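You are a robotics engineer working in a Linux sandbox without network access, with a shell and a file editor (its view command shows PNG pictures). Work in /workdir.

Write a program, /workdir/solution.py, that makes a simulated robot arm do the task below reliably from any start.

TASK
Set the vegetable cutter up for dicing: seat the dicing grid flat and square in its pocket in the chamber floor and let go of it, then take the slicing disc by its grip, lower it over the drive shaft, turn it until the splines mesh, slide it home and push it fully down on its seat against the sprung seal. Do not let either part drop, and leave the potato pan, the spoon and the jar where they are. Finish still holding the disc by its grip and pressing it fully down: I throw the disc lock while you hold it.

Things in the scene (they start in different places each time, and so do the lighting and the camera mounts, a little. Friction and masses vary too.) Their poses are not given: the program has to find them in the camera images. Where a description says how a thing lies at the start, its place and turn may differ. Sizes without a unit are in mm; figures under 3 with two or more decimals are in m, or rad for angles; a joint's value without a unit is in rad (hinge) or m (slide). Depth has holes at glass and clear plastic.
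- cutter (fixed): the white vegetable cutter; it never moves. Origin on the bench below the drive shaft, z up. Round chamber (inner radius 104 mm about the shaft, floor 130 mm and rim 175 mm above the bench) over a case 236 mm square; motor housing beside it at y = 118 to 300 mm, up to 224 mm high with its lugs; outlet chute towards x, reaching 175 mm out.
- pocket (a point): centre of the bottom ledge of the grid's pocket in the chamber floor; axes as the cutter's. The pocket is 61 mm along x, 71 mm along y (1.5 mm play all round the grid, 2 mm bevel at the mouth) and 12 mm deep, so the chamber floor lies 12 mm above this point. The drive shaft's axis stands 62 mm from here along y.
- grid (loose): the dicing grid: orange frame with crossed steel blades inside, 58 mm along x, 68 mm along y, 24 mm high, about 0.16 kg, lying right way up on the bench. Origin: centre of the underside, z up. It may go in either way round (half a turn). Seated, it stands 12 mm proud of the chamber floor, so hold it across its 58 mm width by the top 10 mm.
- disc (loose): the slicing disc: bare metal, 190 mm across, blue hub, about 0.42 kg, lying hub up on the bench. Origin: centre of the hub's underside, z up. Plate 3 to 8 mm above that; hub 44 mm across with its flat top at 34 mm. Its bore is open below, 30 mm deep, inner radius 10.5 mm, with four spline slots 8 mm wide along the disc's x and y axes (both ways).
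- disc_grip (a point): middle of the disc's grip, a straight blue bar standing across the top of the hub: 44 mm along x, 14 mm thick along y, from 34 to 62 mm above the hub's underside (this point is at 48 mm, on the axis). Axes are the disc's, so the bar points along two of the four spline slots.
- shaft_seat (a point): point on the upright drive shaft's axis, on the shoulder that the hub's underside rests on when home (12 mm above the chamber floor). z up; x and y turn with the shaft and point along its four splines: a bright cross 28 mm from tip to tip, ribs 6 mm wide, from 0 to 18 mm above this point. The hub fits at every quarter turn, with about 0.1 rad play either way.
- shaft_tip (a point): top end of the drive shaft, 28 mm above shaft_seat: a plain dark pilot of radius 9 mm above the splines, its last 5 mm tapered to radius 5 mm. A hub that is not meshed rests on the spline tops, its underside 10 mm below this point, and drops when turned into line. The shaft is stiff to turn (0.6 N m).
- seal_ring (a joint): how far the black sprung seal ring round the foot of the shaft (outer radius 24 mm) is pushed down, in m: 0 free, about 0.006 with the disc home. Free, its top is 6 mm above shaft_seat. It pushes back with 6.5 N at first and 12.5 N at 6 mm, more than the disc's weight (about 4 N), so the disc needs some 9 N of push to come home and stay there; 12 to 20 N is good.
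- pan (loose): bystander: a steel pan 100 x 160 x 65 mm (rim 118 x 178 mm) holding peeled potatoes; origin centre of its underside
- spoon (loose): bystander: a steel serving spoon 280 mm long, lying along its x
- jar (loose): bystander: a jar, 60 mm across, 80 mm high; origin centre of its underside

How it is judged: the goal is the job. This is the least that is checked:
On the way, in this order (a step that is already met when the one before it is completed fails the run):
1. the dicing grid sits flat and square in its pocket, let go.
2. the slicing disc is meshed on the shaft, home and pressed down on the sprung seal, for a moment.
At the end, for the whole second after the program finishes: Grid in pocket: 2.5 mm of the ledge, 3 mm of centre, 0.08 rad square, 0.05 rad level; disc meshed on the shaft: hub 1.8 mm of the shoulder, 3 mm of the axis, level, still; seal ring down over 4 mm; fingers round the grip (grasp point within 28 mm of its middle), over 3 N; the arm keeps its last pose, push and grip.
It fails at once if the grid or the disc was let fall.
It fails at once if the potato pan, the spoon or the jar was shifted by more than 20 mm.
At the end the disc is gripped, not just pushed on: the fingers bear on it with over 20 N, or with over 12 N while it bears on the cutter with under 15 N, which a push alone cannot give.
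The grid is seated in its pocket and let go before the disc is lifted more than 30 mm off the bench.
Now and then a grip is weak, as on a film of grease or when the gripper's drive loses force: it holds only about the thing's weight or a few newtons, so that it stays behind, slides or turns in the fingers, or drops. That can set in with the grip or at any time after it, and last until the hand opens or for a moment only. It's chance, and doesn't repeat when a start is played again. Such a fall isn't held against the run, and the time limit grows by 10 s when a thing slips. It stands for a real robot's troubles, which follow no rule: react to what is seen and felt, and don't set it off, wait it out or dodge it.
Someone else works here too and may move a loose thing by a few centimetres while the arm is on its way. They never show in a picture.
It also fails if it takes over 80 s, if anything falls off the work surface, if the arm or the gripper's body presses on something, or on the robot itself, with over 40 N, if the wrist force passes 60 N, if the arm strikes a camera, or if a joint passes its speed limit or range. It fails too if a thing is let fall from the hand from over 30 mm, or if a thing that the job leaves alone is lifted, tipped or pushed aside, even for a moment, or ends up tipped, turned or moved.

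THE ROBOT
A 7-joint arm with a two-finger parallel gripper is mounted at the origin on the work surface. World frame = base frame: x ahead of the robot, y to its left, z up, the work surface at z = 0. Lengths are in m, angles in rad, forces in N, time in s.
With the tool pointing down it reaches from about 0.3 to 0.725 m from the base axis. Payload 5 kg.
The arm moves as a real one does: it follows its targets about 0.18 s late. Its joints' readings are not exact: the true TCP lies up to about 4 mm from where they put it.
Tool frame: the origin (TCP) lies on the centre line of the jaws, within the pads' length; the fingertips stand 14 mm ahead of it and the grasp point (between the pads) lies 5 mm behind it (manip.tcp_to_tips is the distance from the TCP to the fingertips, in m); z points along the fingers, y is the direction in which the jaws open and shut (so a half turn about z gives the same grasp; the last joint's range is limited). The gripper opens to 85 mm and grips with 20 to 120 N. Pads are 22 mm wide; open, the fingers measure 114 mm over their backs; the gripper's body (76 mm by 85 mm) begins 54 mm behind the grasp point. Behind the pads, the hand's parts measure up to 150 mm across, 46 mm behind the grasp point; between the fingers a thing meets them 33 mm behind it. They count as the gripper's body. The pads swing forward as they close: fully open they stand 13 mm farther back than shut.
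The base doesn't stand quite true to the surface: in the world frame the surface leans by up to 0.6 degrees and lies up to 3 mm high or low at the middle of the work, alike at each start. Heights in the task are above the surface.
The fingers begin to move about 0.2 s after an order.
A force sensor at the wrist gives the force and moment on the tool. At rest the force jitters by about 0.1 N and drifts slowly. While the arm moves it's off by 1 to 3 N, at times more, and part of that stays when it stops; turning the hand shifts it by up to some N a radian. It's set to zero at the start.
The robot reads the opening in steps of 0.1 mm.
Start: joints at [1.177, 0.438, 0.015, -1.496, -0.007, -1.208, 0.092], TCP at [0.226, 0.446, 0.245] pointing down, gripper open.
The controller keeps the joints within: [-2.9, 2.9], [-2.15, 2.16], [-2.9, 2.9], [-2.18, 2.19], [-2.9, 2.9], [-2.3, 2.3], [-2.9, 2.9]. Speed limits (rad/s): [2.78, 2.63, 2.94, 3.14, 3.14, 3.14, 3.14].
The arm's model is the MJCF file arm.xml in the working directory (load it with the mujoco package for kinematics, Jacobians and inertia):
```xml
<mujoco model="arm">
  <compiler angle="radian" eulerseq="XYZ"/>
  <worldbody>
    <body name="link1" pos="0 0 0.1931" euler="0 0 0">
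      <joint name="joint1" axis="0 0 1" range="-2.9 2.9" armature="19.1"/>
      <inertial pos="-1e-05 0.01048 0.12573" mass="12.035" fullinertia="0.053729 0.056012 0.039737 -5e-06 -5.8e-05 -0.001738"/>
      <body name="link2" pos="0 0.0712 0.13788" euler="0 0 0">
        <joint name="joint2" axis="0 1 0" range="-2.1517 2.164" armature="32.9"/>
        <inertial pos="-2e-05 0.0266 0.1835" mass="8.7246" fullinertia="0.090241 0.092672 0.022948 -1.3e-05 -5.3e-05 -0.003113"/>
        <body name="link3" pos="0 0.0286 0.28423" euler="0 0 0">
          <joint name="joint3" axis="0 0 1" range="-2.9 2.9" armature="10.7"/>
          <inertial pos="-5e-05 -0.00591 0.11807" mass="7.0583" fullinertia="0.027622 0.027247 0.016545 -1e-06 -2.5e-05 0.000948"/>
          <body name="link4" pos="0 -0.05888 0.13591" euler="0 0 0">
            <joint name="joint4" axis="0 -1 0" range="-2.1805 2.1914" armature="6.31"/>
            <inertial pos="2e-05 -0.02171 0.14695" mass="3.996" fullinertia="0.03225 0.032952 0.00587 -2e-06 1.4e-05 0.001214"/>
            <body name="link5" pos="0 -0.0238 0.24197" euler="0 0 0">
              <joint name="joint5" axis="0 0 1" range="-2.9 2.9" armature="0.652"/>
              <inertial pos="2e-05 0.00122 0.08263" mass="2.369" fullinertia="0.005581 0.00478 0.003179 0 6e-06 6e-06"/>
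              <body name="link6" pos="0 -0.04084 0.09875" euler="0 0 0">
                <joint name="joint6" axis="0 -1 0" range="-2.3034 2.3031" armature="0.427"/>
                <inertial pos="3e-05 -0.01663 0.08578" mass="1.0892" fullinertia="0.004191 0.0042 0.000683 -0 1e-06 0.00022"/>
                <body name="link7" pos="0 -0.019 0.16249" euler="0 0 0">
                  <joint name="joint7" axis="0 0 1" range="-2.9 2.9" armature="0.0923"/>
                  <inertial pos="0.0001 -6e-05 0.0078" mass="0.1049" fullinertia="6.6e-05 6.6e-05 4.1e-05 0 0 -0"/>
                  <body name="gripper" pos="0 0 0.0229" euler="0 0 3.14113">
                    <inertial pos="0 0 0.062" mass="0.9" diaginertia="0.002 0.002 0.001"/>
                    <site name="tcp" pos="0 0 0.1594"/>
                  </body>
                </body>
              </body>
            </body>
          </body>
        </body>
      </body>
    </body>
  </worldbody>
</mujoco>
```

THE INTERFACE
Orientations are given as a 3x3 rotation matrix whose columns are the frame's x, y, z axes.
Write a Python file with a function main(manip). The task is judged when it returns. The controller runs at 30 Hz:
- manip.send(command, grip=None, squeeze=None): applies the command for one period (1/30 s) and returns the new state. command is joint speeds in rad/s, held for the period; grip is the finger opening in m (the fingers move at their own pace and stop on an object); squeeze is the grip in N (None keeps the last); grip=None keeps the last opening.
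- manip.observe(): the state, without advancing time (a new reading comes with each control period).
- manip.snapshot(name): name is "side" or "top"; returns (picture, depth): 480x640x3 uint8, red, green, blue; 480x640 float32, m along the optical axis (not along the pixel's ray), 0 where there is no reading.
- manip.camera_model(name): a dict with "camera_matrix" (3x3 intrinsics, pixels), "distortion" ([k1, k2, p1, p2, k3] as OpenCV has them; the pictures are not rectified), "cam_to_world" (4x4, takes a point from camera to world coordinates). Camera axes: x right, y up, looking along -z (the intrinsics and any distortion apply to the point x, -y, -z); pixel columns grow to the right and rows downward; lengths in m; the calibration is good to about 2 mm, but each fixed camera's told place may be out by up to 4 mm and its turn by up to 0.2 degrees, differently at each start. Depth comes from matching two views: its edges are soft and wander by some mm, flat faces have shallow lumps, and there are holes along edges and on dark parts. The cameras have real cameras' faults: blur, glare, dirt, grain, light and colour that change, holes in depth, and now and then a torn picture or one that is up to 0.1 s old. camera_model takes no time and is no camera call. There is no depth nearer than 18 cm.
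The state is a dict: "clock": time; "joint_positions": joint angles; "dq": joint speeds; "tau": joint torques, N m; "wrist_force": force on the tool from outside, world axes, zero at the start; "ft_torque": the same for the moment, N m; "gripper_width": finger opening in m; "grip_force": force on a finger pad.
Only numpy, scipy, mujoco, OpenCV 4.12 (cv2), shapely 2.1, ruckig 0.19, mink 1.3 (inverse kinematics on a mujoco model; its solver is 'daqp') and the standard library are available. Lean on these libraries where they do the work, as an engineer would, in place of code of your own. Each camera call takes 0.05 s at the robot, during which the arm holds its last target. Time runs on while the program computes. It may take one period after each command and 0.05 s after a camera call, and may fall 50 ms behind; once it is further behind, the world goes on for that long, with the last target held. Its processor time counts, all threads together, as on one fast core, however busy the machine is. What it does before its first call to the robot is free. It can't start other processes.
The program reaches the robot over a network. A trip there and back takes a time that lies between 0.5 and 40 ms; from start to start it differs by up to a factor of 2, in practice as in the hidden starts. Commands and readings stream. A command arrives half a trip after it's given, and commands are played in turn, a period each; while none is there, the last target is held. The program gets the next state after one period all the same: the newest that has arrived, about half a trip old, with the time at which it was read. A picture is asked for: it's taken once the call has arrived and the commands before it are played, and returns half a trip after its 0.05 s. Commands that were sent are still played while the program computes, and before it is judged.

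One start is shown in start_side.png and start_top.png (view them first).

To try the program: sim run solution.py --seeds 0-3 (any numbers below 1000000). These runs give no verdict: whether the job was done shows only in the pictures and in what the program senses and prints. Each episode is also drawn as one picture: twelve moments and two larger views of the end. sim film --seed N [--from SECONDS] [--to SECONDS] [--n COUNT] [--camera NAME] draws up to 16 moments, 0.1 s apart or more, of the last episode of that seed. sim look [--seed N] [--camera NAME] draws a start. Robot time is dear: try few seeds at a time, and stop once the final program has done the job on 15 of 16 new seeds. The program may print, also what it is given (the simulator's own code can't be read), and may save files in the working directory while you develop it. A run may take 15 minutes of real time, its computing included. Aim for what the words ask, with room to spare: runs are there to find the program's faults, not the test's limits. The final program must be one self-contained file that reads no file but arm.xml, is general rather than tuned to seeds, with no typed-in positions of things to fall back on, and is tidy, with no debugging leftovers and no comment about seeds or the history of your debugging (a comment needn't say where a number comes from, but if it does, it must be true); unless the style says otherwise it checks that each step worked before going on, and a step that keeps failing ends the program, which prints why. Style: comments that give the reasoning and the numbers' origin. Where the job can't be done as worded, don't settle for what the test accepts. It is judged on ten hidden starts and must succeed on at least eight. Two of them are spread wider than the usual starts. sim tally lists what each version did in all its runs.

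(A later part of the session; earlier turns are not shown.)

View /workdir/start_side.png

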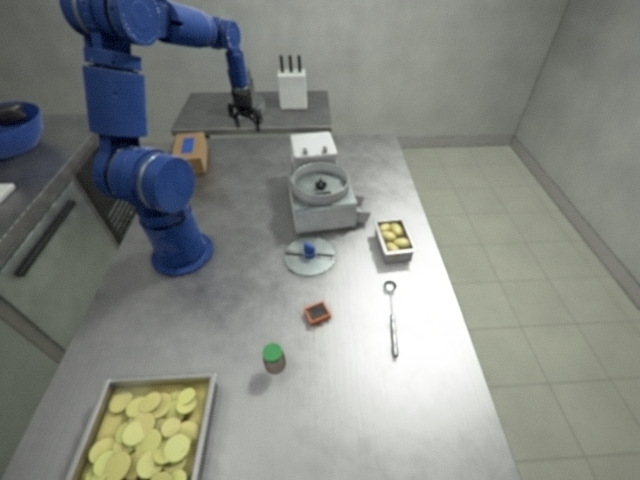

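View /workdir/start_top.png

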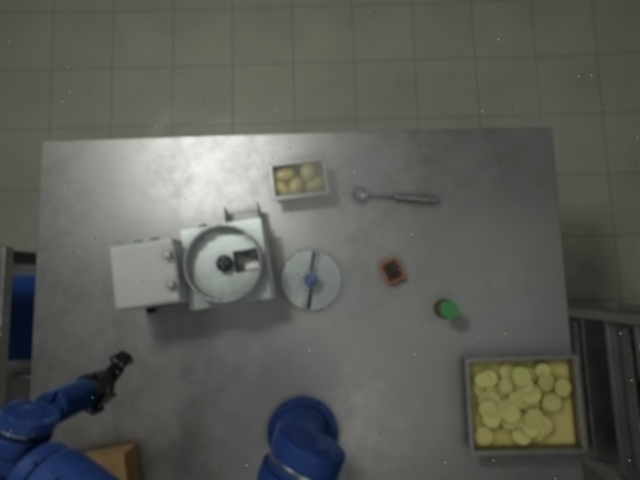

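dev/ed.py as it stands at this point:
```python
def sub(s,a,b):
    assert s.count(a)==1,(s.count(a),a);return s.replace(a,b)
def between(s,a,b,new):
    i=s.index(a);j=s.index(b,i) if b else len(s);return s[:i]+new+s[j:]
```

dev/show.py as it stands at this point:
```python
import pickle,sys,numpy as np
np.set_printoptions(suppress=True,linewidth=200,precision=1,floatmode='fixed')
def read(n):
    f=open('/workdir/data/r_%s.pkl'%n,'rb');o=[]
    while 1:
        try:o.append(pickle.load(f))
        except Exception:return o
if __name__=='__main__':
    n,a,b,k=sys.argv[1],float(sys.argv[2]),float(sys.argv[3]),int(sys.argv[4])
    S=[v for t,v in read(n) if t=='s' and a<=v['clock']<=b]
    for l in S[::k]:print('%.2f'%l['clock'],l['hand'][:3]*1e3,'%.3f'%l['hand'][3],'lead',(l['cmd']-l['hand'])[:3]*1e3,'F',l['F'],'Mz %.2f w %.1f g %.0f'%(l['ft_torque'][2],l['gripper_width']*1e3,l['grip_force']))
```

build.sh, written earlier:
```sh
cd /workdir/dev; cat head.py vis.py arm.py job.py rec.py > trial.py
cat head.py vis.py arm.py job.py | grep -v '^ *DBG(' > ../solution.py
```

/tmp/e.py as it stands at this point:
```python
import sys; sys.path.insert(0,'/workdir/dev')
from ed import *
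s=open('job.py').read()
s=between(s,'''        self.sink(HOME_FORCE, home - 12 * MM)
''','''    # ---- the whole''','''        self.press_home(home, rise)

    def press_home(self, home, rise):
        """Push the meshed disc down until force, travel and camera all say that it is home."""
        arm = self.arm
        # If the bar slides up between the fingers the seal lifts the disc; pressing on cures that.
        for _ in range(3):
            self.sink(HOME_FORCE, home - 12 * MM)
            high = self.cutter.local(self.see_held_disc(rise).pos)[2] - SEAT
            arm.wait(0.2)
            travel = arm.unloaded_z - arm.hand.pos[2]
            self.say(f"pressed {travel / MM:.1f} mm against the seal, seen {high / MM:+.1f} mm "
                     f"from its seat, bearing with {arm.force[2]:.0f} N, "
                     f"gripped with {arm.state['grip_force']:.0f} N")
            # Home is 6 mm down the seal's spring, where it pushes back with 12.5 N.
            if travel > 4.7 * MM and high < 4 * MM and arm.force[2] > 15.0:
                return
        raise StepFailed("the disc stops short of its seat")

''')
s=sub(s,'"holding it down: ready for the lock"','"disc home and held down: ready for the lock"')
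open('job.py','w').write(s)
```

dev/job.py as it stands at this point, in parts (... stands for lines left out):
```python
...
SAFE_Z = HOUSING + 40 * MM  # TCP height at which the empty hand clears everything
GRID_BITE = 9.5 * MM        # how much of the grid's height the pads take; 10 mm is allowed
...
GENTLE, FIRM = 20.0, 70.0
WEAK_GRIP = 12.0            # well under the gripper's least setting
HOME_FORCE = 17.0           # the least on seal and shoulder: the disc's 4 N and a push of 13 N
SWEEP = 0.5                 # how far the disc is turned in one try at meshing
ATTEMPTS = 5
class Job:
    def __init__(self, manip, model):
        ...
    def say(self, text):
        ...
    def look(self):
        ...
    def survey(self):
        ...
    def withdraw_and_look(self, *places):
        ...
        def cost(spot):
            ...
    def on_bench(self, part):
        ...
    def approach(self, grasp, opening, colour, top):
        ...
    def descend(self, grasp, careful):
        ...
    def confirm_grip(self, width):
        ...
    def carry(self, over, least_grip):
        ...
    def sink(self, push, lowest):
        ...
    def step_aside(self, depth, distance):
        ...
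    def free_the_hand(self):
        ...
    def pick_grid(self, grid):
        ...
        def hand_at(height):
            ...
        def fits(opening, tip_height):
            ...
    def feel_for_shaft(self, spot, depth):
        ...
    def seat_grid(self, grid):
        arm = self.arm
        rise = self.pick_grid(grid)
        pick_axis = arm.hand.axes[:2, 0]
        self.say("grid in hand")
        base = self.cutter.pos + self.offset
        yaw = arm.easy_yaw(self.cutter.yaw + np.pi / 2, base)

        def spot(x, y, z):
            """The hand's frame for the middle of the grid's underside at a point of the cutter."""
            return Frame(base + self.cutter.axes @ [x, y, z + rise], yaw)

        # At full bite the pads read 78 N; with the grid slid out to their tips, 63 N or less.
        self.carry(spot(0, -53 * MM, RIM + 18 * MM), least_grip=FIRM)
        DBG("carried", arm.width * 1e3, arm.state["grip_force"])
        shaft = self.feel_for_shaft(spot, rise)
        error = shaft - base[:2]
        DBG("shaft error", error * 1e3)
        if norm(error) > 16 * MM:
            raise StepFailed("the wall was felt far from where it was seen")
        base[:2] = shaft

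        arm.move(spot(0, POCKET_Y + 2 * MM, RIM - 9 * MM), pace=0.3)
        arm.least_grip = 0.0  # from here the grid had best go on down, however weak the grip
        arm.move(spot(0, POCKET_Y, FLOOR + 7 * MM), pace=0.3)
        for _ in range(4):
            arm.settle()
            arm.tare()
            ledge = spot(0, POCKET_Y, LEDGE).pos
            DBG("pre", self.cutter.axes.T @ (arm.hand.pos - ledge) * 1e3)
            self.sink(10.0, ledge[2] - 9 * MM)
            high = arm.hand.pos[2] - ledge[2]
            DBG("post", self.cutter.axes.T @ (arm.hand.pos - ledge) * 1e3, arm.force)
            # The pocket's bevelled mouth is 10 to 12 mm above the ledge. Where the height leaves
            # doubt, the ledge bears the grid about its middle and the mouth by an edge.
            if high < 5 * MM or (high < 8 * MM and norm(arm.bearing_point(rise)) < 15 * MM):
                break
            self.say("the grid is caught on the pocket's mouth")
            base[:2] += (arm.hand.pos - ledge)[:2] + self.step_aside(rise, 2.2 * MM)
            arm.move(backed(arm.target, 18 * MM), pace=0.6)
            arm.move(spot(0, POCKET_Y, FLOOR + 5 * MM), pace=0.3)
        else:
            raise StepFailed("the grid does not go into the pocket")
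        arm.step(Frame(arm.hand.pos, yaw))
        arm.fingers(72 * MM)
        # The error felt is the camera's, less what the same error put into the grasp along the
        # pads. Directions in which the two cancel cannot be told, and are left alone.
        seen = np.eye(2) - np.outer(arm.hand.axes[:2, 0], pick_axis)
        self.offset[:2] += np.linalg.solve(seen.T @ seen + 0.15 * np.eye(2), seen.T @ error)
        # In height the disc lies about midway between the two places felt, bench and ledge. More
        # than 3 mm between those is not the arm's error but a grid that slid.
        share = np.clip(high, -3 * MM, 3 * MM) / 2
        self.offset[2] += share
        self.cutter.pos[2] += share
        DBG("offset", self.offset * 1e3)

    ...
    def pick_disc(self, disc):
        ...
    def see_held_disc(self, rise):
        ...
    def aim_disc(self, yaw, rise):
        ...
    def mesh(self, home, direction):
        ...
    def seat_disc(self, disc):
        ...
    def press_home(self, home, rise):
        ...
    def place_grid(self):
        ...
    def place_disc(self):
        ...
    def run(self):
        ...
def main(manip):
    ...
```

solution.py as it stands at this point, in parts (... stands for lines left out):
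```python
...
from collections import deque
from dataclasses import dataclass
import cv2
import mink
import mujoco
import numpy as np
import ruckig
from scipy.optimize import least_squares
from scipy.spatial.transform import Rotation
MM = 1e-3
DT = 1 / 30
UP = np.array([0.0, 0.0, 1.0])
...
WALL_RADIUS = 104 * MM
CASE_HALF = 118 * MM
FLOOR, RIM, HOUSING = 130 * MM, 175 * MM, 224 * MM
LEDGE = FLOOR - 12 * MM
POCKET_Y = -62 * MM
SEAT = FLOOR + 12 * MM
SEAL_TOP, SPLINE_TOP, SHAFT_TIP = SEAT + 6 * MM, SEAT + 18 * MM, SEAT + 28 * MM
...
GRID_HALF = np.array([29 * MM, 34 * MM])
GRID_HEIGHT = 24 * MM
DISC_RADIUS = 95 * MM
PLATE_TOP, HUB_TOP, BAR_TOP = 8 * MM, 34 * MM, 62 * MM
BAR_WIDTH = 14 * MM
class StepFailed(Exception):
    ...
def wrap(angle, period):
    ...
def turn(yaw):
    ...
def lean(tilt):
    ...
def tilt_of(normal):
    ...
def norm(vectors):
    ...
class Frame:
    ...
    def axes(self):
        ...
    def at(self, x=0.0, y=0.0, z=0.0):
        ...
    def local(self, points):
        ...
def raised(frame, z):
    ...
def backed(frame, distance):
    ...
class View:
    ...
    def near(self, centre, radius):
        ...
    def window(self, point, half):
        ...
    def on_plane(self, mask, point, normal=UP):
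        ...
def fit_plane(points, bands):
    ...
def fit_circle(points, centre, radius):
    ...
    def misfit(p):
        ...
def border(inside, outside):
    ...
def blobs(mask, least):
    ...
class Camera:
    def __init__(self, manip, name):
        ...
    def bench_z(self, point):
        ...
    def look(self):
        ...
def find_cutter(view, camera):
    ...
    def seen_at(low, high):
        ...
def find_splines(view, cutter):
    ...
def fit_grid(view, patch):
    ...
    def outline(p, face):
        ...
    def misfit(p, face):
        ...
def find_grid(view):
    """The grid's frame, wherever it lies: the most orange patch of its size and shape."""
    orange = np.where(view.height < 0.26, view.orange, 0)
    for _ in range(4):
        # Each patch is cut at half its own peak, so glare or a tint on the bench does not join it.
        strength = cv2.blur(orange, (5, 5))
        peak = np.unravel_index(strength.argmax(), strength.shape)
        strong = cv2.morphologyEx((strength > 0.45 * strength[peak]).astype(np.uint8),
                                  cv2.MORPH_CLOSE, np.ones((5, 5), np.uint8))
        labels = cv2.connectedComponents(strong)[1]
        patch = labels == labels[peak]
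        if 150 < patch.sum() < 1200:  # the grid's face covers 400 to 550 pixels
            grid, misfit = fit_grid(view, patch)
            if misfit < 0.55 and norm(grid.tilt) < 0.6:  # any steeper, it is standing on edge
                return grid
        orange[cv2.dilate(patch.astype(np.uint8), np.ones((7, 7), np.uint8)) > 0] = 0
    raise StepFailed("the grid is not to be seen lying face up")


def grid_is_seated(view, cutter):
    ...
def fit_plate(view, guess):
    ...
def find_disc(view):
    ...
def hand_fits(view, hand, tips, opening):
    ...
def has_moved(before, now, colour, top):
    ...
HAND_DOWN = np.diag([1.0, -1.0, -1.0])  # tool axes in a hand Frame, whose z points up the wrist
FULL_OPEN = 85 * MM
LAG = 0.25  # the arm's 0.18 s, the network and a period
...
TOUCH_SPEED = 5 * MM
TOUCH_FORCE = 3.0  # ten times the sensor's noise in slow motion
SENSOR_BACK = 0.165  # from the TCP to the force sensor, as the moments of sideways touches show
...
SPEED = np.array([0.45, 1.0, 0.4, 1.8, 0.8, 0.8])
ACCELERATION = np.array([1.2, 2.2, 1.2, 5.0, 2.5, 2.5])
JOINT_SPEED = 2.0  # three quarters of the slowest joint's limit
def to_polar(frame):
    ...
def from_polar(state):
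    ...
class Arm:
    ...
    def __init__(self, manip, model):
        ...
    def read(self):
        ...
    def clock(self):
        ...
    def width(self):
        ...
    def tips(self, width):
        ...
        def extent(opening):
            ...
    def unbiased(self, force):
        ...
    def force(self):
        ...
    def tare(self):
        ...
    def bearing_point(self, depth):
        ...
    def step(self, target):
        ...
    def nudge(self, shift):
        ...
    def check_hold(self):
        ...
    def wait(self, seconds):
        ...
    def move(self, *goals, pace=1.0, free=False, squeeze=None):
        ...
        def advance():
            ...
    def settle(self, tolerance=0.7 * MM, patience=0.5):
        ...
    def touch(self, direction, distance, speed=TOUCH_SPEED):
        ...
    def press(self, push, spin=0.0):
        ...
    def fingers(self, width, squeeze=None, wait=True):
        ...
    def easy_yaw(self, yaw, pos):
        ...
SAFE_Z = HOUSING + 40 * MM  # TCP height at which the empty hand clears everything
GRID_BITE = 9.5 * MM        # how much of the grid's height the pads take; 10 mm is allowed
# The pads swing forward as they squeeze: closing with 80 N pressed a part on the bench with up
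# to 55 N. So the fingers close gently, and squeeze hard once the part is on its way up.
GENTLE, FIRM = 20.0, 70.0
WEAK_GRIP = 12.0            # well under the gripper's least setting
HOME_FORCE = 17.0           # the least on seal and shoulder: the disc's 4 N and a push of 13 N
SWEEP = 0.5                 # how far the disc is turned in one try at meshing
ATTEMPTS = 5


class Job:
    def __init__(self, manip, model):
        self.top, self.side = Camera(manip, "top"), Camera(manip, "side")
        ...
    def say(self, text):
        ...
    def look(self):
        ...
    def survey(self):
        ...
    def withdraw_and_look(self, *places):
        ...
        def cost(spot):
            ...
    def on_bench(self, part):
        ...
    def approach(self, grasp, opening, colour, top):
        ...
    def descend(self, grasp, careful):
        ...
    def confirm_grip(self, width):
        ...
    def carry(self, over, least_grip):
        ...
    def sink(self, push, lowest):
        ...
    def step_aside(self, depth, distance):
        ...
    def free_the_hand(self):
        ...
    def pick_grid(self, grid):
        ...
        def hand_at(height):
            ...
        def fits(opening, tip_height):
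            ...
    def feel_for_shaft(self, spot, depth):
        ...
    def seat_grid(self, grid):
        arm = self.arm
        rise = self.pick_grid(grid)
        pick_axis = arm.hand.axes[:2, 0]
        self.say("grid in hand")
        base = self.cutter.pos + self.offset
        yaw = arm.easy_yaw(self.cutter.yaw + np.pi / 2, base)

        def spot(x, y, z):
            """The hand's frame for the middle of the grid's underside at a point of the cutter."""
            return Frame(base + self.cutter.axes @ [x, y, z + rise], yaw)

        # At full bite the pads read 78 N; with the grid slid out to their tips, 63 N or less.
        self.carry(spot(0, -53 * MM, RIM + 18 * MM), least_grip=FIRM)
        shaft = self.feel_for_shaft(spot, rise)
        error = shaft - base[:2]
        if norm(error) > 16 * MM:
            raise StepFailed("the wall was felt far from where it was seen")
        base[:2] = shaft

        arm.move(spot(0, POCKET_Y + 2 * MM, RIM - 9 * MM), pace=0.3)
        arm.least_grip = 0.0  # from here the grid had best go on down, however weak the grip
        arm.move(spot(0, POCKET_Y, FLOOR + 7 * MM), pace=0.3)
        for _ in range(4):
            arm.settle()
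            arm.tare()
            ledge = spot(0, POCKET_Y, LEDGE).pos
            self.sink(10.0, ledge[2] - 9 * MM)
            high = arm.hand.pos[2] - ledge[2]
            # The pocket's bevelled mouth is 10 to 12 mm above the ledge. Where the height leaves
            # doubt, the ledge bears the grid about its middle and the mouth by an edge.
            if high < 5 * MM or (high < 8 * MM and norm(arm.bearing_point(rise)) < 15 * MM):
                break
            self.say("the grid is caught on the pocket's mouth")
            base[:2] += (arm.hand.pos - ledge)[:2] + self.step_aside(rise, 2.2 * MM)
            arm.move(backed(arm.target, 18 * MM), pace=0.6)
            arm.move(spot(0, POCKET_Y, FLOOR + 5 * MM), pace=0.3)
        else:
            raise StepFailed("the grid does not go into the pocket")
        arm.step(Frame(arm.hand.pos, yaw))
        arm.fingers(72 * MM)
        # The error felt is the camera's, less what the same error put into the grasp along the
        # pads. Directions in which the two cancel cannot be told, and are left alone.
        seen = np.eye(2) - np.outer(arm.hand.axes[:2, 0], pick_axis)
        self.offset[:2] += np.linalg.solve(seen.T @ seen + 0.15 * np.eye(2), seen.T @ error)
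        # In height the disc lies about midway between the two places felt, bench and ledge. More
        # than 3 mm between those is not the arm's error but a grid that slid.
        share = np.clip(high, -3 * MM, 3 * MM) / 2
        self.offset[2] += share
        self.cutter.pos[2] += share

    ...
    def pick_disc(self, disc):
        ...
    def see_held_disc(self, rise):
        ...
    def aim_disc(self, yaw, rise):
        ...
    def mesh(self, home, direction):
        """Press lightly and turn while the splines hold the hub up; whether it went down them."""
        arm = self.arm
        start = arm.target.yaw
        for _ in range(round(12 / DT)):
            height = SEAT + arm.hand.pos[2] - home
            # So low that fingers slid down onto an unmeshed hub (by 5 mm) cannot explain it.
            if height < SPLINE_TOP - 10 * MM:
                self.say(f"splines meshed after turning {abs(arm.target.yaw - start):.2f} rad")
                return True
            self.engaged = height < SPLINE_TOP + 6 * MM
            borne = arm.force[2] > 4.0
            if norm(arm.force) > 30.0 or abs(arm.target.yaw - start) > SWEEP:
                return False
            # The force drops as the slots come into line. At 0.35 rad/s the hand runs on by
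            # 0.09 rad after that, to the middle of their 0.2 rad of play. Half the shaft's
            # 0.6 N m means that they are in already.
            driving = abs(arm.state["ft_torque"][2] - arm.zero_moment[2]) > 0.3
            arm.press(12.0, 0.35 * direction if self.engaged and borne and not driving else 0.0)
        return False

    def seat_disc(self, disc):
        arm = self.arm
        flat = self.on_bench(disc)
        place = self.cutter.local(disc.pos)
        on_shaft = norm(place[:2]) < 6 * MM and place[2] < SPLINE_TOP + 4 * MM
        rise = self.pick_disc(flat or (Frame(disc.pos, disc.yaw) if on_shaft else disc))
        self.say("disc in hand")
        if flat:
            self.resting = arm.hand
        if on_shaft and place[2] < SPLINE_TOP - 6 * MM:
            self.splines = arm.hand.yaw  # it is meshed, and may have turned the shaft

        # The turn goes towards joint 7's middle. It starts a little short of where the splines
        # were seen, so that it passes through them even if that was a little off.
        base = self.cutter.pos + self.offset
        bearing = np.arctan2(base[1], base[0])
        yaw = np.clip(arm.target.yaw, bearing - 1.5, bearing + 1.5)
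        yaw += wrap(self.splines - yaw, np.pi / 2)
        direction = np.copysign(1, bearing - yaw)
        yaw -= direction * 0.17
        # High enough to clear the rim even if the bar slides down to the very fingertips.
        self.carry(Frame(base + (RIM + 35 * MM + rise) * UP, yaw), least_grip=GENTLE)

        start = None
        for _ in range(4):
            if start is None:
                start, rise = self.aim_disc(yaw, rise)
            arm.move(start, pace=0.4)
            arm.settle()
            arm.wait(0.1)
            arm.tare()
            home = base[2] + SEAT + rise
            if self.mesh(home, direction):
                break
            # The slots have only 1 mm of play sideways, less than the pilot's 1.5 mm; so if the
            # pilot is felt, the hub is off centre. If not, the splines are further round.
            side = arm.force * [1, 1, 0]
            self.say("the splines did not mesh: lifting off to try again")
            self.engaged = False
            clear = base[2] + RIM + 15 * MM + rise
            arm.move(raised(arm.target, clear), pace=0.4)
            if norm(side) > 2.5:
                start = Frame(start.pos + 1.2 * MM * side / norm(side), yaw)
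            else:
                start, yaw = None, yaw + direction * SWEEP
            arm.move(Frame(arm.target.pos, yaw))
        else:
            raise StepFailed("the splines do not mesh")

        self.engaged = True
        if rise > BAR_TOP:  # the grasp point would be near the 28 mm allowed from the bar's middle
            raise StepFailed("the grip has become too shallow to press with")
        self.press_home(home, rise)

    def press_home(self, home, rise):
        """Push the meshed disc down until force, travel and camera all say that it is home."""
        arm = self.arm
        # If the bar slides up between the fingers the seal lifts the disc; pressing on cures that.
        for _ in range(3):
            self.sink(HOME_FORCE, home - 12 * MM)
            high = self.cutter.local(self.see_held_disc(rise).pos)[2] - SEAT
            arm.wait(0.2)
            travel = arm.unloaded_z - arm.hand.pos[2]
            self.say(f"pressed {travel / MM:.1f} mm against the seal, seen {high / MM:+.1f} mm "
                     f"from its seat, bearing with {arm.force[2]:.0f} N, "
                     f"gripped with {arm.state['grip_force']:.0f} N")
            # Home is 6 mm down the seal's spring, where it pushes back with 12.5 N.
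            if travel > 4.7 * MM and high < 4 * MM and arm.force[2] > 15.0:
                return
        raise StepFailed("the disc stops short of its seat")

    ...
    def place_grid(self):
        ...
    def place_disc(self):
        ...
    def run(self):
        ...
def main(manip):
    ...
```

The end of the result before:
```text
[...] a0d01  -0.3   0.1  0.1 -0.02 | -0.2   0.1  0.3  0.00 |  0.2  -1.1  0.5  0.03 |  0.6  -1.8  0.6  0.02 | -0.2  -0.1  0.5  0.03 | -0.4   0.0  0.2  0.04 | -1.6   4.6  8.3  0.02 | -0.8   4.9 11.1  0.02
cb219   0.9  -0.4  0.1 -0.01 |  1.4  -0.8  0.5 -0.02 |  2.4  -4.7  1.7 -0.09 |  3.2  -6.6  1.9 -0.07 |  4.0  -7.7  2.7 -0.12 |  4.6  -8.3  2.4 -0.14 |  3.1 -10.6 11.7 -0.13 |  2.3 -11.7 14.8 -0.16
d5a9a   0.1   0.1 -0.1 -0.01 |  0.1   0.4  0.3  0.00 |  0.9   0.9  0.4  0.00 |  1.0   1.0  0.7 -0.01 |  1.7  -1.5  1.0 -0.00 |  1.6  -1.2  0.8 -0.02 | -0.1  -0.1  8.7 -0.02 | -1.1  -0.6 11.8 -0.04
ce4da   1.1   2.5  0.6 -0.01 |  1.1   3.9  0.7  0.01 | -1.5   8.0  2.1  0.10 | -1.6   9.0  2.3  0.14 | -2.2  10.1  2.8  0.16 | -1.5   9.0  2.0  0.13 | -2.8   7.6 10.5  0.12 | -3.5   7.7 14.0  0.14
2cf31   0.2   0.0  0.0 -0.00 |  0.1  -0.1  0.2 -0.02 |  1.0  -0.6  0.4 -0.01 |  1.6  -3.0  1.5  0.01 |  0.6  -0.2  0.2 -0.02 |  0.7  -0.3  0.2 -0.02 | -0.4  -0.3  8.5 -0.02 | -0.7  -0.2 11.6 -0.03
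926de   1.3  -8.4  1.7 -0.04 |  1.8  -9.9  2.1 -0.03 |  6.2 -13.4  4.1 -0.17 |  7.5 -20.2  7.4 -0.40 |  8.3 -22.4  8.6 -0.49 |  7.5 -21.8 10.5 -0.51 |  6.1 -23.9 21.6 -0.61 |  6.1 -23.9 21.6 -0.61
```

```bash
cd /workdir/dev && cat > /tmp/e.py <<'EOF'
import sys; sys.path.insert(0,'/workdir/dev')
from ed import *
s=open('job.py').read()
s=sub(s,'''SWEEP = 0.5 ''','''SIDE_LIMIT = 9.0            # the hub slid home with 10 N on its side, and jammed with 22 N
SWEEP = 0.5 ''')
s=sub(s,'''        start = arm.target.yaw
        for _ in range(round(12 / DT)):
            height = SEAT + arm.hand.pos[2] - home
''','''        start, driving = arm.target.yaw, False
        for _ in range(round(12 / DT)):
            if norm(arm.force[:2]) > SIDE_LIMIT or abs(arm.target.yaw - start) > SWEEP:
                return False
            height = SEAT + arm.hand.pos[2] - home
''')
s=between(s,'''            borne = arm.force[2] > 4.0
''','''    def seat_disc''','''            # Half the shaft's 0.6 N m means that the splines are in their slots already. The hand
            # then gives way to that moment, which would otherwise make them bind.
            twist = arm.state["ft_torque"][2] - arm.zero_moment[2]
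            driving = driving or abs(twist) > 0.3
            # The force drops as the slots come into line. At 0.35 rad/s the hand runs on by
            # 0.09 rad after that, to the middle of their 0.2 rad of play.
            spin = 0.35 * direction if self.engaged and arm.force[2] > 4.0 else 0.0
            arm.press(12.0, 0.4 * twist if driving else spin)
        return False

''')
s=sub(s,'''        start = None
        for _ in range(4):''','''        start = None
        for _ in range(5):''')
s=sub(s,'''            # The slots have only 1 mm of play sideways, less than the pilot's 1.5 mm; so if the
            # pilot is felt, the hub is off centre. If not, the splines are further round.
            side = arm.force * [1, 1, 0]
''','''            # A sideways force means that the hub is off centre by more than its play, 1 mm in the
            # slots and 1.5 mm on the pilot. Without one, the splines are further round.
            side = arm.force * [1, 1, 0]
''')
s=sub(s,'''            self.say("the splines did not mesh: lifting off to try again")
''','''            self.say(f"not meshed, {norm(side):.0f} N sideways: lifting off to try again")
''')
s=sub(s,"start.pos + 1.2 * MM * side","start.pos + 1.7 * MM * side")
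s=sub(s,'''            # Home is 6 mm down the seal's spring, where it pushes back with 12.5 N.
            if travel > 4.7 * MM and high < 4 * MM and arm.force[2] > 15.0:
''','''            # Home is 6 mm down the seal's spring, where it pushes back with 12.5 N. More travel
            # means that the hub rubbed or the bar slid; then only the camera can tell, which read
            # a seated disc to within about 1 mm.
            allowed = 4 * MM if travel < 6.8 * MM else 2 * MM
            if travel > 4.7 * MM and high < allowed and arm.force[2] > 15.0:
''')
s=sub(s,'''        for _ in range(4):
            arm.settle()
''','''        stops = []
        for _ in range(5):
            arm.settle()
''')
s=between(s,'''            # The pocket's bevelled mouth is''','''                break
''','''            stops.append(high)
            # The pocket's bevelled mouth is 10 to 12 mm above the ledge, but a grid that has slid
            # or tipped in the fingers stops high too. It is in all the same if it is borne about
            # its middle, or if it went well past where another try stopped.
            inside = norm(arm.bearing_point(rise)) < 15 * MM or max(stops) - high > 6 * MM
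            if high < (9 * MM if inside else 7 * MM):
''')
s=sub(s,'''self.say("the grid is caught on the pocket's mouth")''','''self.say(f"the grid is caught {high / MM:.0f} mm above the pocket's ledge")''')
s=sub(s,"share = np.clip(high, -3 * MM, 3 * MM) / 2","share = high / 2 if abs(high) < 3 * MM else 0.0")
open('job.py','w').write(s)
EOF
python /tmp/e.py && sh build.sh && cd .. && awk 'length>100{print FILENAME": "FNR": "length}' solution.py; python -c "import solution"; grep -n "def mesh" -A28 solution.py;  sim run dev/trial.py --seeds 107,108
```

```text
996:    def mesh(self, home, direction):
997-        """Press lightly and turn while the splines hold the hub up; whether it went down them."""
998-        arm = self.arm
999-        start, driving = arm.target.yaw, False
1000-        for _ in range(round(12 / DT)):
1001-            if norm(arm.force[:2]) > SIDE_LIMIT or abs(arm.target.yaw - start) > SWEEP:
1002-                return False
1003-            height = SEAT + arm.hand.pos[2] - home
1004-            # So low that fingers slid down onto an unmeshed hub (by 5 mm) cannot explain it.
1005-            if height < SPLINE_TOP - 10 * MM:
1006-                self.say(f"splines meshed after turning {abs(arm.target.yaw - start):.2f} rad")
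1007-                return True
1008-            self.engaged = height < SPLINE_TOP + 6 * MM
1009-            # Half the shaft's 0.6 N m means that the splines are in their slots already. The hand
1010-            # then gives way to that moment, which would otherwise make them bind.
1011-            twist = arm.state["ft_torque"][2] - arm.zero_moment[2]
1012-            driving = driving or abs(twist) > 0.3
1013-            # The force drops as the slots come into line. At 0.35 rad/s the hand runs on by
1014-            # 0.09 rad after that, to the middle of their 0.2 rad of play.
1015-            spin = 0.35 * direction if self.engaged and arm.force[2] > 4.0 else 0.0
1016-            arm.press(12.0, 0.4 * twist if driving else spin)
1017-        return False
1018-
1019-    def seat_disc(self, disc):
1020-        arm = self.arm
1021-        flat = self.on_bench(disc)
1022-        place = self.cutter.local(disc.pos)
1023-        on_shaft = norm(place[:2]) < 6 * MM and place[2] < SPLINE_TOP + 4 * MM
1024-        rise = self.pick_disc(flat or (Frame(disc.pos, disc.yaw) if on_shaft else disc))
seed 107: ran (44.37 s, 1.11 s of it while the program computed)
  peaks (forces smoothed over 0.04 s; joint_speed as a share of its limit): {'wrist_N': 17.71, 'joint_speed': 0.43}
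  printed:
    log 5e577
         [0.0] cutter [ 0.52  0.32 -0.01] 0.1 disc [ 0.56 -0.1  -0.  ]
         [0.0] misfit 0.09
         [0.0] grid [-126.71 -695.28    5.54] [-0.  0.]
         [0.0] opening 85.0 [0.085, 0.078]
         [4.8] match 1.0 0.0
         [8.3] zoff 0.49292675875016284
         [9.7] closed 57.348 21.219625174999237 [-0.07  0.11  1.87]
      9.7 s  grid in hand
         [10.6] lifted 55.696 78.50818991661072 [-0.16 -0.18 -1.3 ]
         [13.0] carried 55.696 78.55646967887878
         [16.8] wall [ 11.38 -53.34 191.2 ] [-1.96  1.78  0.12]
         [19.2] wall [-21.34 -52.23 191.04] [ 3.15  3.14 -0.19]
         [19.2] shaft error [-4.54  7.48]
         [21.3] pre [ 0.31 -0.68 19.08]
         [24.2] post [-0.12  0.57  3.7 ] [ 0.08 -8.96 16.01]
         [24.8] offset [-4.15  3.36  0.49]
         [26.5] seated? [0.17 0.21 0.22 0.1 ] [8.15 6.83 5.4  5.57] 130.6186
     26.5 s  grid seated and let go
         [26.5] disc [  -6.09 -424.83    5.22] [-0.01 -0.01]
         [29.0] match 0.99 0.0
         [30.8] closed 13.569999999999999 24.662269949913025 [-0.11  1.78  9.08]
     30.8 s  disc in hand
         [31.6] lifted 12.508000000000001 73.84933233261108 [-0.21 -0.33 -4.23]
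         [34.2] in hand [  0.46   0.01 -54.01] 53.332302673192494 [ 0.01 -0.01] [ 0. -0.] 12.508000000000001 73.96624803543091
     39.8 s  splines meshed after turning 0.15 rad
     43.1 s  pressed 6.1 mm against the seal, seen +0.7 mm from its seat, bearing with 21 N, gripped with 77 N
     43.1 s  disc home and held down: ready for the lock
seed 108: ran (53.45 s, 0.99 s of it while the program computed)
  peaks (forces smoothed over 0.04 s; joint_speed as a share of its limit): {'wrist_N': 20.01, 'joint_speed': 0.51}; upsets: ['grid was moved 27 mm at 3.9 s']
  printed:
    log 926de
         [0.0] cutter [ 0.6   0.24 -0.  ] -0.11 disc [ 0.47 -0.09  0.  ]
         [0.0] misfit 0.12
         [0.0] grid [ -21.71 -600.32    3.65] [ 0. -0.]
         [0.0] opening 85.0 [0.085, 0.078]
         [4.7] match 0.97 7.810249675906654
      4.7 s  grid: the part has been moved
         [7.1] seated? [-0.04 -0.   -0.04 -0.  ] [-2.15 -0.34 -6.6  -2.81] 130.13495
         [7.1] misfit 0.11
         [7.1] grid [ -34.94 -623.12    3.31] [0.03 0.02]
         [7.1] opening 85.0 [0.085, 0.078]
         [9.6] match 1.0 0.0
         [13.8] zoff -2.404447377977567
         [15.2] closed 57.348 20.819187462329865 [0.44 1.23 3.41]
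     15.2 s  grid in hand
         [16.1] lifted 55.696 78.5394537448883 [-0.14  0.16 -1.77]
         [18.3] carried 55.696 78.56183767318726
         [23.5] wall [ 29.85 -53.35 191.51] [-4.32  4.93  0.44]
         [27.3] wall [-36.23 -53.18 191.39] [2.35 2.48 0.06]
         [27.3] shaft error [-3.29 -2.2 ]
         [29.4] pre [ 0.02  0.67 19.13]
         [32.7] post [ 0.7  -1.23  1.47] [-1.98  1.19 12.78]
         [33.3] offset [-2.59  0.28 -1.67]
         [35.1] seated? [0.09 0.12 0.13 0.08] [9.25 8.49 5.26 6.01] 129.3574
     35.1 s  grid seated and let go
         [35.1] disc [ -92.66 -344.38    1.04] [-0.  0.]
         [37.8] match 1.0 0.0
         [39.5] closed 13.687999999999999 19.489261507987976 [0.35 1.39 9.11]
     39.5 s  disc in hand
         [40.4] lifted 12.508000000000001 73.88331413269043 [-0.23 -0.04 -4.65]
         [42.9] in hand [  1.98  -3.13 -53.21] 53.39896493252875 [ 0. -0.] [-0. -0.] 12.508000000000001 73.91754984855652
     48.4 s  splines meshed after turning 0.15 rad
     52.1 s  pressed 6.0 mm against the seal, seen -0.3 mm from its seat, bearing with 22 N, gripped with 77 N
     52.1 s  disc home and held down: ready for the lock
seed 107 drawn, picture: /workdir/pics/film_56_107.png
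seed 108 drawn, picture: /workdir/pics/film_56_108.png
2 run
```

```bash
cd /workdir/dev && python - <<'EOF'
from ed import *
s=open('job.py').read()
s=sub(s,"""than 3 mm between those is not the arm's error but a grid that slid.""","""than 3 mm between those may be a grid that slid, and is not used.""")
open('job.py','w').write(s)
EOF
sh build.sh; cp trial.py trial_faults.py; cat >> trial_faults.py <<'EOF'

_aim=Job.aim_disc
def aim(self,yaw,rise):
    f,r=_aim(self,yaw,rise)
    return Frame(f.pos+np.array([0.0015,0.003,0]),f.yaw),r
Job.aim_disc=aim
_desc=Job.descend
_n=[0]
def desc(self,grasp,careful):
    if _n[0]==0:
        a=grasp.axes[:2,1]*(0.12 if self.cutter.yaw>0 else -0.12)
        grasp=Frame(grasp.pos,grasp.yaw,tuple(a))
        self.arm.move(Frame(grasp.pos+0.002*UP,grasp.yaw,grasp.tilt),pace=0.3)
    _n[0]+=1
    _desc(self,grasp,careful)
Job.descend=desc
EOF
cd ..; sim run dev/trial_faults.py --seeds 108,110
```

```text
seed 108: ran (83.05 s, 0.81 s of it while the program computed)
  peaks (forces smoothed over 0.04 s; joint_speed as a share of its limit): {'wrist_N': 20.72, 'joint_speed': 0.51}; upsets: ['grid was moved 27 mm at 3.6 s']
  printed:
    log 926de
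         [0.0] cutter [ 0.6   0.24 -0.  ] -0.1 disc [ 0.47 -0.09  0.  ]
         [0.0] misfit 0.12
         [0.0] grid [ -25.32 -600.25    4.21] [-0.02  0.03]
         [0.0] opening 85.0 [0.085, 0.078]
         [4.4] match 0.97 7.810249675906654
      4.4 s  grid: the part has been moved
         [6.9] seated? [-0.04 -0.   -0.04 -0.01] [-1.01 -1.32 -4.27 -4.97] 130.32536
         [6.9] misfit 0.1
         [6.9] grid [ -38.39 -623.26    3.65] [-0.    0.04]
         [6.9] opening 85.0 [0.085, 0.078]
         [9.4] match 1.0 0.0
         [13.7] zoff -2.526445140110356
         [15.7] closed 57.465999999999994 20.66209852695465 [0.83 0.99 4.67]
     15.7 s  grid in hand
         [16.6] lifted 56.99399999999999 27.756002247333527 [ 0.14 -0.21 -1.3 ]
     16.6 s  grid: the grip has gone weak
     16.7 s  while putting it down: the part slipped out of the fingers
         [19.4] seated? [-0.04  0.   -0.04 -0.01] [ 0.22 -0.66 -4.73 -2.42] 129.97124
         [19.4] misfit 0.08
         [19.4] grid [ -39.11 -631.24    3.84] [-0.    0.01]
         [19.4] opening 85.0 [0.085, 0.078]
         [21.9] match 1.0 0.0
         [23.7] closed 57.465999999999994 21.09186887741089 [ 1.04  1.18 14.59]
     23.7 s  grid in hand
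         [24.6] lifted 56.16799999999999 57.626840472221375 [ 0.11  0.19 -1.93]
     24.6 s  grid: the grip has gone weak
         [30.8] seated? [-0.04 -0.   -0.04 -0.  ] [-0.88 -1.6  -5.42 -3.25] 129.9298
         [30.8] misfit 0.09
         [30.8] grid [ -35.97 -631.85    3.74] [ 0.01 -0.01]
         [30.8] opening 85.0 [0.085, 0.078]
         [33.2] match 0.99 0.0
         [35.1] closed 57.465999999999994 21.021206974983215 [ 1.04  1.07 15.04]
     35.1 s  grid in hand
         [36.0] lifted 55.696 78.91446232795715 [-0.07  0.17 -1.48]
         [38.1] carried 55.696 78.96186947822571
         [43.5] wall [ 30.98 -52.97 190.9 ] [-3.96  4.84  0.38]
         [47.2] wall [-35.29 -53.28 190.87] [ 3.52  2.73 -0.23]
         [47.2] shaft error [-2.58 -2.22]
         [49.1] pre [ 0.18  0.58 19.28]
         [52.5] post [ 0.78 -1.01  1.68] [-3.15 -0.18 13.27]
         [53.0] offset [-1.62 -0.13 -1.69]
         [54.8] seated? [0.08 0.12 0.13 0.09] [9.1  8.51 5.26 7.37] 129.63058
     54.8 s  grid seated and let go
         [54.8] disc [ -94.4  -343.24    0.87] [-0.01 -0.  ]
         [57.5] match 1.0 0.0
         [59.3] closed 13.687999999999999 19.42664086818695 [-0.76  1.27  7.92]
     59.3 s  disc in hand
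         [60.1] lifted 12.39 73.88045310974121 [ 0.41  0.02 -3.88]
         [62.6] in hand [  2.14  -4.07 -52.9 ] 53.42873106759063 [ 0. -0.] [ 0. -0.] 12.39 73.91316533088684
         [66.8] no mesh [-3.18 -8.28 11.16] 22.081992682550762 0.5016666666666669
     66.8 s  not meshed, 9 N sideways: lifting off to try again
         [71.3] no mesh [ 1.06 -9.04  2.02] 19.41669802744436 0.03500000000000014
     71.3 s  not meshed, 9 N sideways: lifting off to try again
     77.8 s  splines meshed after turning 0.15 rad
     81.7 s  pressed 6.1 mm against the seal, seen -0.5 mm from its seat, bearing with 22 N, gripped with 77 N
     81.7 s  disc home and held down: ready for the lock
seed 110: stopped at 80.00 s: out of time (80.0 s, 0.85 s of it while the program computed)
  peaks (forces smoothed over 0.04 s; joint_speed as a share of its limit): {'wrist_N': 31.94, 'joint_speed': 0.63}
  printed:
    log 8f090
         [0.0] cutter [ 0.54  0.28 -0.  ] -0.02 disc [ 0.51 -0.1  -0.  ]
         [0.0] misfit 0.44
         [0.0] grid [  37.95 -679.83    4.74] [0.02 0.02]
         [0.0] opening 85.0 [0.085, 0.078]
         [4.5] match 0.99 0.0
         [8.4] zoff -1.6181542371480166
         [10.9] closed 57.348 22.139508426189423 [ 0.24 -0.88 11.3 ]
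     10.9 s  grid in hand
         [11.8] lifted 55.696 78.94793629646301 [ 0.34 -0.06 -1.81]
         [14.0] carried 55.696 78.98341298103333
         [17.3] wall [  3.68 -51.82 189.47] [ 0.34 -5.51  0.56]
         [20.3] wall [-30.79 -52.35 190.7 ] [2.57 3.03 0.15]
         [20.3] shaft error [-13.85   8.47]
     20.3 s  grid: the wall was felt far from where it was seen
         [21.2] lifted 55.696 78.99436354637146 [-0.17 -0.02  0.52]
         [30.8] seated? [0.04 0.01 0.04 0.01] [-2.42 -3.33  0.21 -1.11] 129.28995
         [30.8] misfit 0.64
     30.8 s  grid: the grid is not to be seen lying face up
         [32.9] seated? [ 0.03  0.    0.02 -0.  ] [-1.68 -2.51 -0.97 -0.16] 129.68794
         [32.9] misfit 0.3
         [32.9] grid [  36.76 -683.22    4.81] [0.02 0.02]
         [32.9] opening 85.0 [0.085, 0.078]
         [35.5] match 0.99 0.0
         [37.8] closed 57.465999999999994 22.25985199213028 [ 1.94  2.52 11.63]
     37.8 s  grid in hand
         [38.6] lifted 55.81399999999999 79.39881563186646 [-0.11 -0.14 -1.97]
         [40.9] carried 55.81399999999999 79.45834994316101
         [47.3] wall [ 44.96 -52.28 189.93] [-4.49  4.54  0.16]
         [50.7] wall [-30.56 -53.05 190.07] [3.31 2.97 0.2 ]
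         [50.7] shaft error [ 6.62 -5.73]
         [52.6] pre [ 0.37 -0.11 19.57]
         [55.8] post [0.19 0.9  1.98] [-3.89  1.25 17.72]
         [56.4] offset [ 5.94 -0.55 -0.63]
         [58.1] seated? [0.25 0.23 0.27 0.14] [6.33 6.94 4.22 7.22] 129.38326
     58.1 s  grid seated and let go
         [58.1] disc [ -22.72 -387.62    1.48] [-0.01  0.  ]
         [60.7] match 1.0 0.0
         [62.5] closed 13.569999999999999 22.946003079414368 [ 0.24 -1.08 10.93]
     62.5 s  disc in hand
         [63.4] lifted 12.508000000000001 73.9541745185852 [ 0.3  -0.25 -3.92]
         [65.9] in hand [ -1.34  -3.12 -53.18] 53.38284717491747 [ 0.01 -0.01] [-0. -0.] 12.508000000000001 74.06598687171936
         [69.5] no mesh [ 0.59 -9.12 12.49] 22.827406915701093 0.21000000000000024
     69.5 s  not meshed, 9 N sideways: lifting off to try again
     76.6 s  splines meshed after turning 0.21 rad
seed 108 drawn, picture: /workdir/pics/film_58_108.png
seed 110 drawn, picture: /workdir/pics/film_58_110.png
2 run
```

```bash
cd /workdir/dev && cat rp.py; cat > /tmp/v.py <<'EOF'
import sys; sys.path.insert(0,'/workdir/dev')
from show import read
import cv2,numpy as np
L=[v for k,v in read('8f090') if k=='shot' and v[0]=='top']
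print([round(v[1],1) for v in L])
im=[cv2.imdecode(v[2][0],cv2.IMREAD_UNCHANGED)[...,::-1] for v in L]
cv2.imwrite('/tmp/a.png',np.hstack([im[0],im[3]]))
EOF
python /tmp/v.py
```

View /tmp/a.png

```text
from show import read
import numpy as np,cv2
exec(open('/workdir/dev/head.py').read()+open('/workdir/dev/vis.py').read())
np.set_printoptions(suppress=True,precision=1,linewidth=200)
def f(F):return '%s yaw %.3f tilt %s'%(F.pos*1e3,wrap(F.yaw,np.pi),np.array(F.tilt)*1e3)
class Replay:
    def __init__(s,n):
        s.L=read(n);s.cams=s.L[0][1];s.S=[v for k,v in s.L if k=='s'];s.shots=[v for k,v in s.L if k=='shot']
        s.cam={n:Camera(s,n) for n in('top','side')};s.first=s.view('top',0);s.view('side',0);s.cutter=find_cutter(s.first,s.cam['top'])
    def camera_model(s,n):return s.cams[n]
    def times(s,n='top'):return sorted({t for m,t,_ in s.shots if m==n})
    def view(s,n,t):
        t=min(s.times(n),key=lambda x:abs(x-t));s.q=[r if r[0].ndim==3 else (cv2.imdecode(r[0],1),r[1].astype(np.float32)/5000) for m,tt,r in s.shots if m==n and tt==t];s.rgb=s.q[0][0];return s.cam[n].look()
    def snapshot(s,n):return s.q.pop(0)
    def avg(s,a,b,k):return np.mean([l[k] for l in s.S if a<=l['clock']<=b],0)
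    def crop(s,v,p,r=50,lo=.1,hi=.2):
        d=np.nan_to_num(norm(np.cross(v.rays,p-v.origin))/norm(v.rays),nan=9);y,x=np.unravel_index(d.argmin(),d.shape);w=np.s_[max(y-r,0):y+r,max(x-r,0):x+r]
        h=cv2.applyColorMap(np.clip(np.nan_to_num((v.height[w]-lo)/(hi-lo))*255,0,255).astype(np.uint8),cv2.COLORMAP_TURBO)
        return np.hstack([cv2.resize(a,(400,400),interpolation=0) for a in(s.rgb[w][...,::-1],h,np.dstack([v.blue[w]*500,0*v.blue[w],v.orange[w]*900]).clip(0,255).astype(np.uint8))])
[0, 0, 0, 30.8, 30.8, 30.8, 32.9, 32.9, 32.9, 58.1, 58.1, 58.1, 65.7, 65.7, 65.7]
```

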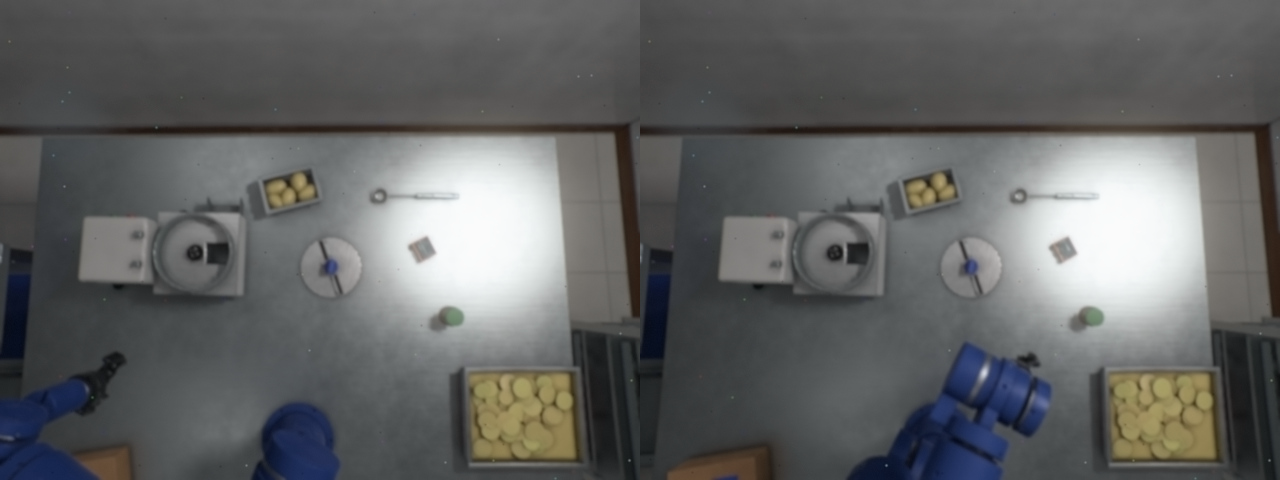

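```bash
cd /workdir/dev && cat > /tmp/v.py <<'EOF'
import sys; sys.path.insert(0,'/workdir/dev')
def DBG(*a): print('   ',*a)
exec(open('/workdir/dev/rp.py').read())
R=Replay('8f090'); rows=[]
p=R.cutter.at(0.037,-0.68,0.02)
for t in (0,30.8,32.9):
    v=R.view('top',t)
    try: print(t,f(find_grid(v)))
    except StepFailed as e: print(t,e)
    rows.append(R.crop(v,p,25,-0.005,0.03))
    w=v.window(p,15); print('orange peak',cv2.blur(v.orange,(5,5))[w].max(), 'all',np.nanmax(cv2.blur(np.where(v.height<.26,v.orange,0),(5,5))))
cv2.imwrite('/tmp/a.png',np.vstack(rows))
EOF
python /tmp/v.py; grep -n "misfit" vis.py
```

View /tmp/a.png

```text
    misfit 0.41
0 [ 567.4 -397.0    1.3] yaw -1.101 tilt [16.4 21.7]
orange peak 0.08464194 all 0.12412151
    misfit 0.52
30.8 [ 566.3 -401.3    1.1] yaw -1.102 tilt [ 4.8 27.3]
orange peak 0.081005484 all 0.12450806
    misfit 0.42
32.9 [ 566.3 -400.7    1.3] yaw -1.116 tilt [22.0 22.3]
orange peak 0.07745371 all 0.11933843
43:    def misfit(p):
45:    return least_squares(misfit, [*centre, radius], loss="cauchy", f_scale=2 * MM).x[:2]
178:    def misfit(p, face):
189:        fits = [least_squares(misfit, [0, 0, yaw + extra], args=[face], ftol=1e-3,
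221:            grid, misfit = fit_grid(view, patch)
222:            DBG('misfit', round(misfit, 2))
223:            if misfit < 0.55 and norm(grid.tilt) < 0.6:  # any steeper, it is standing on edge
```

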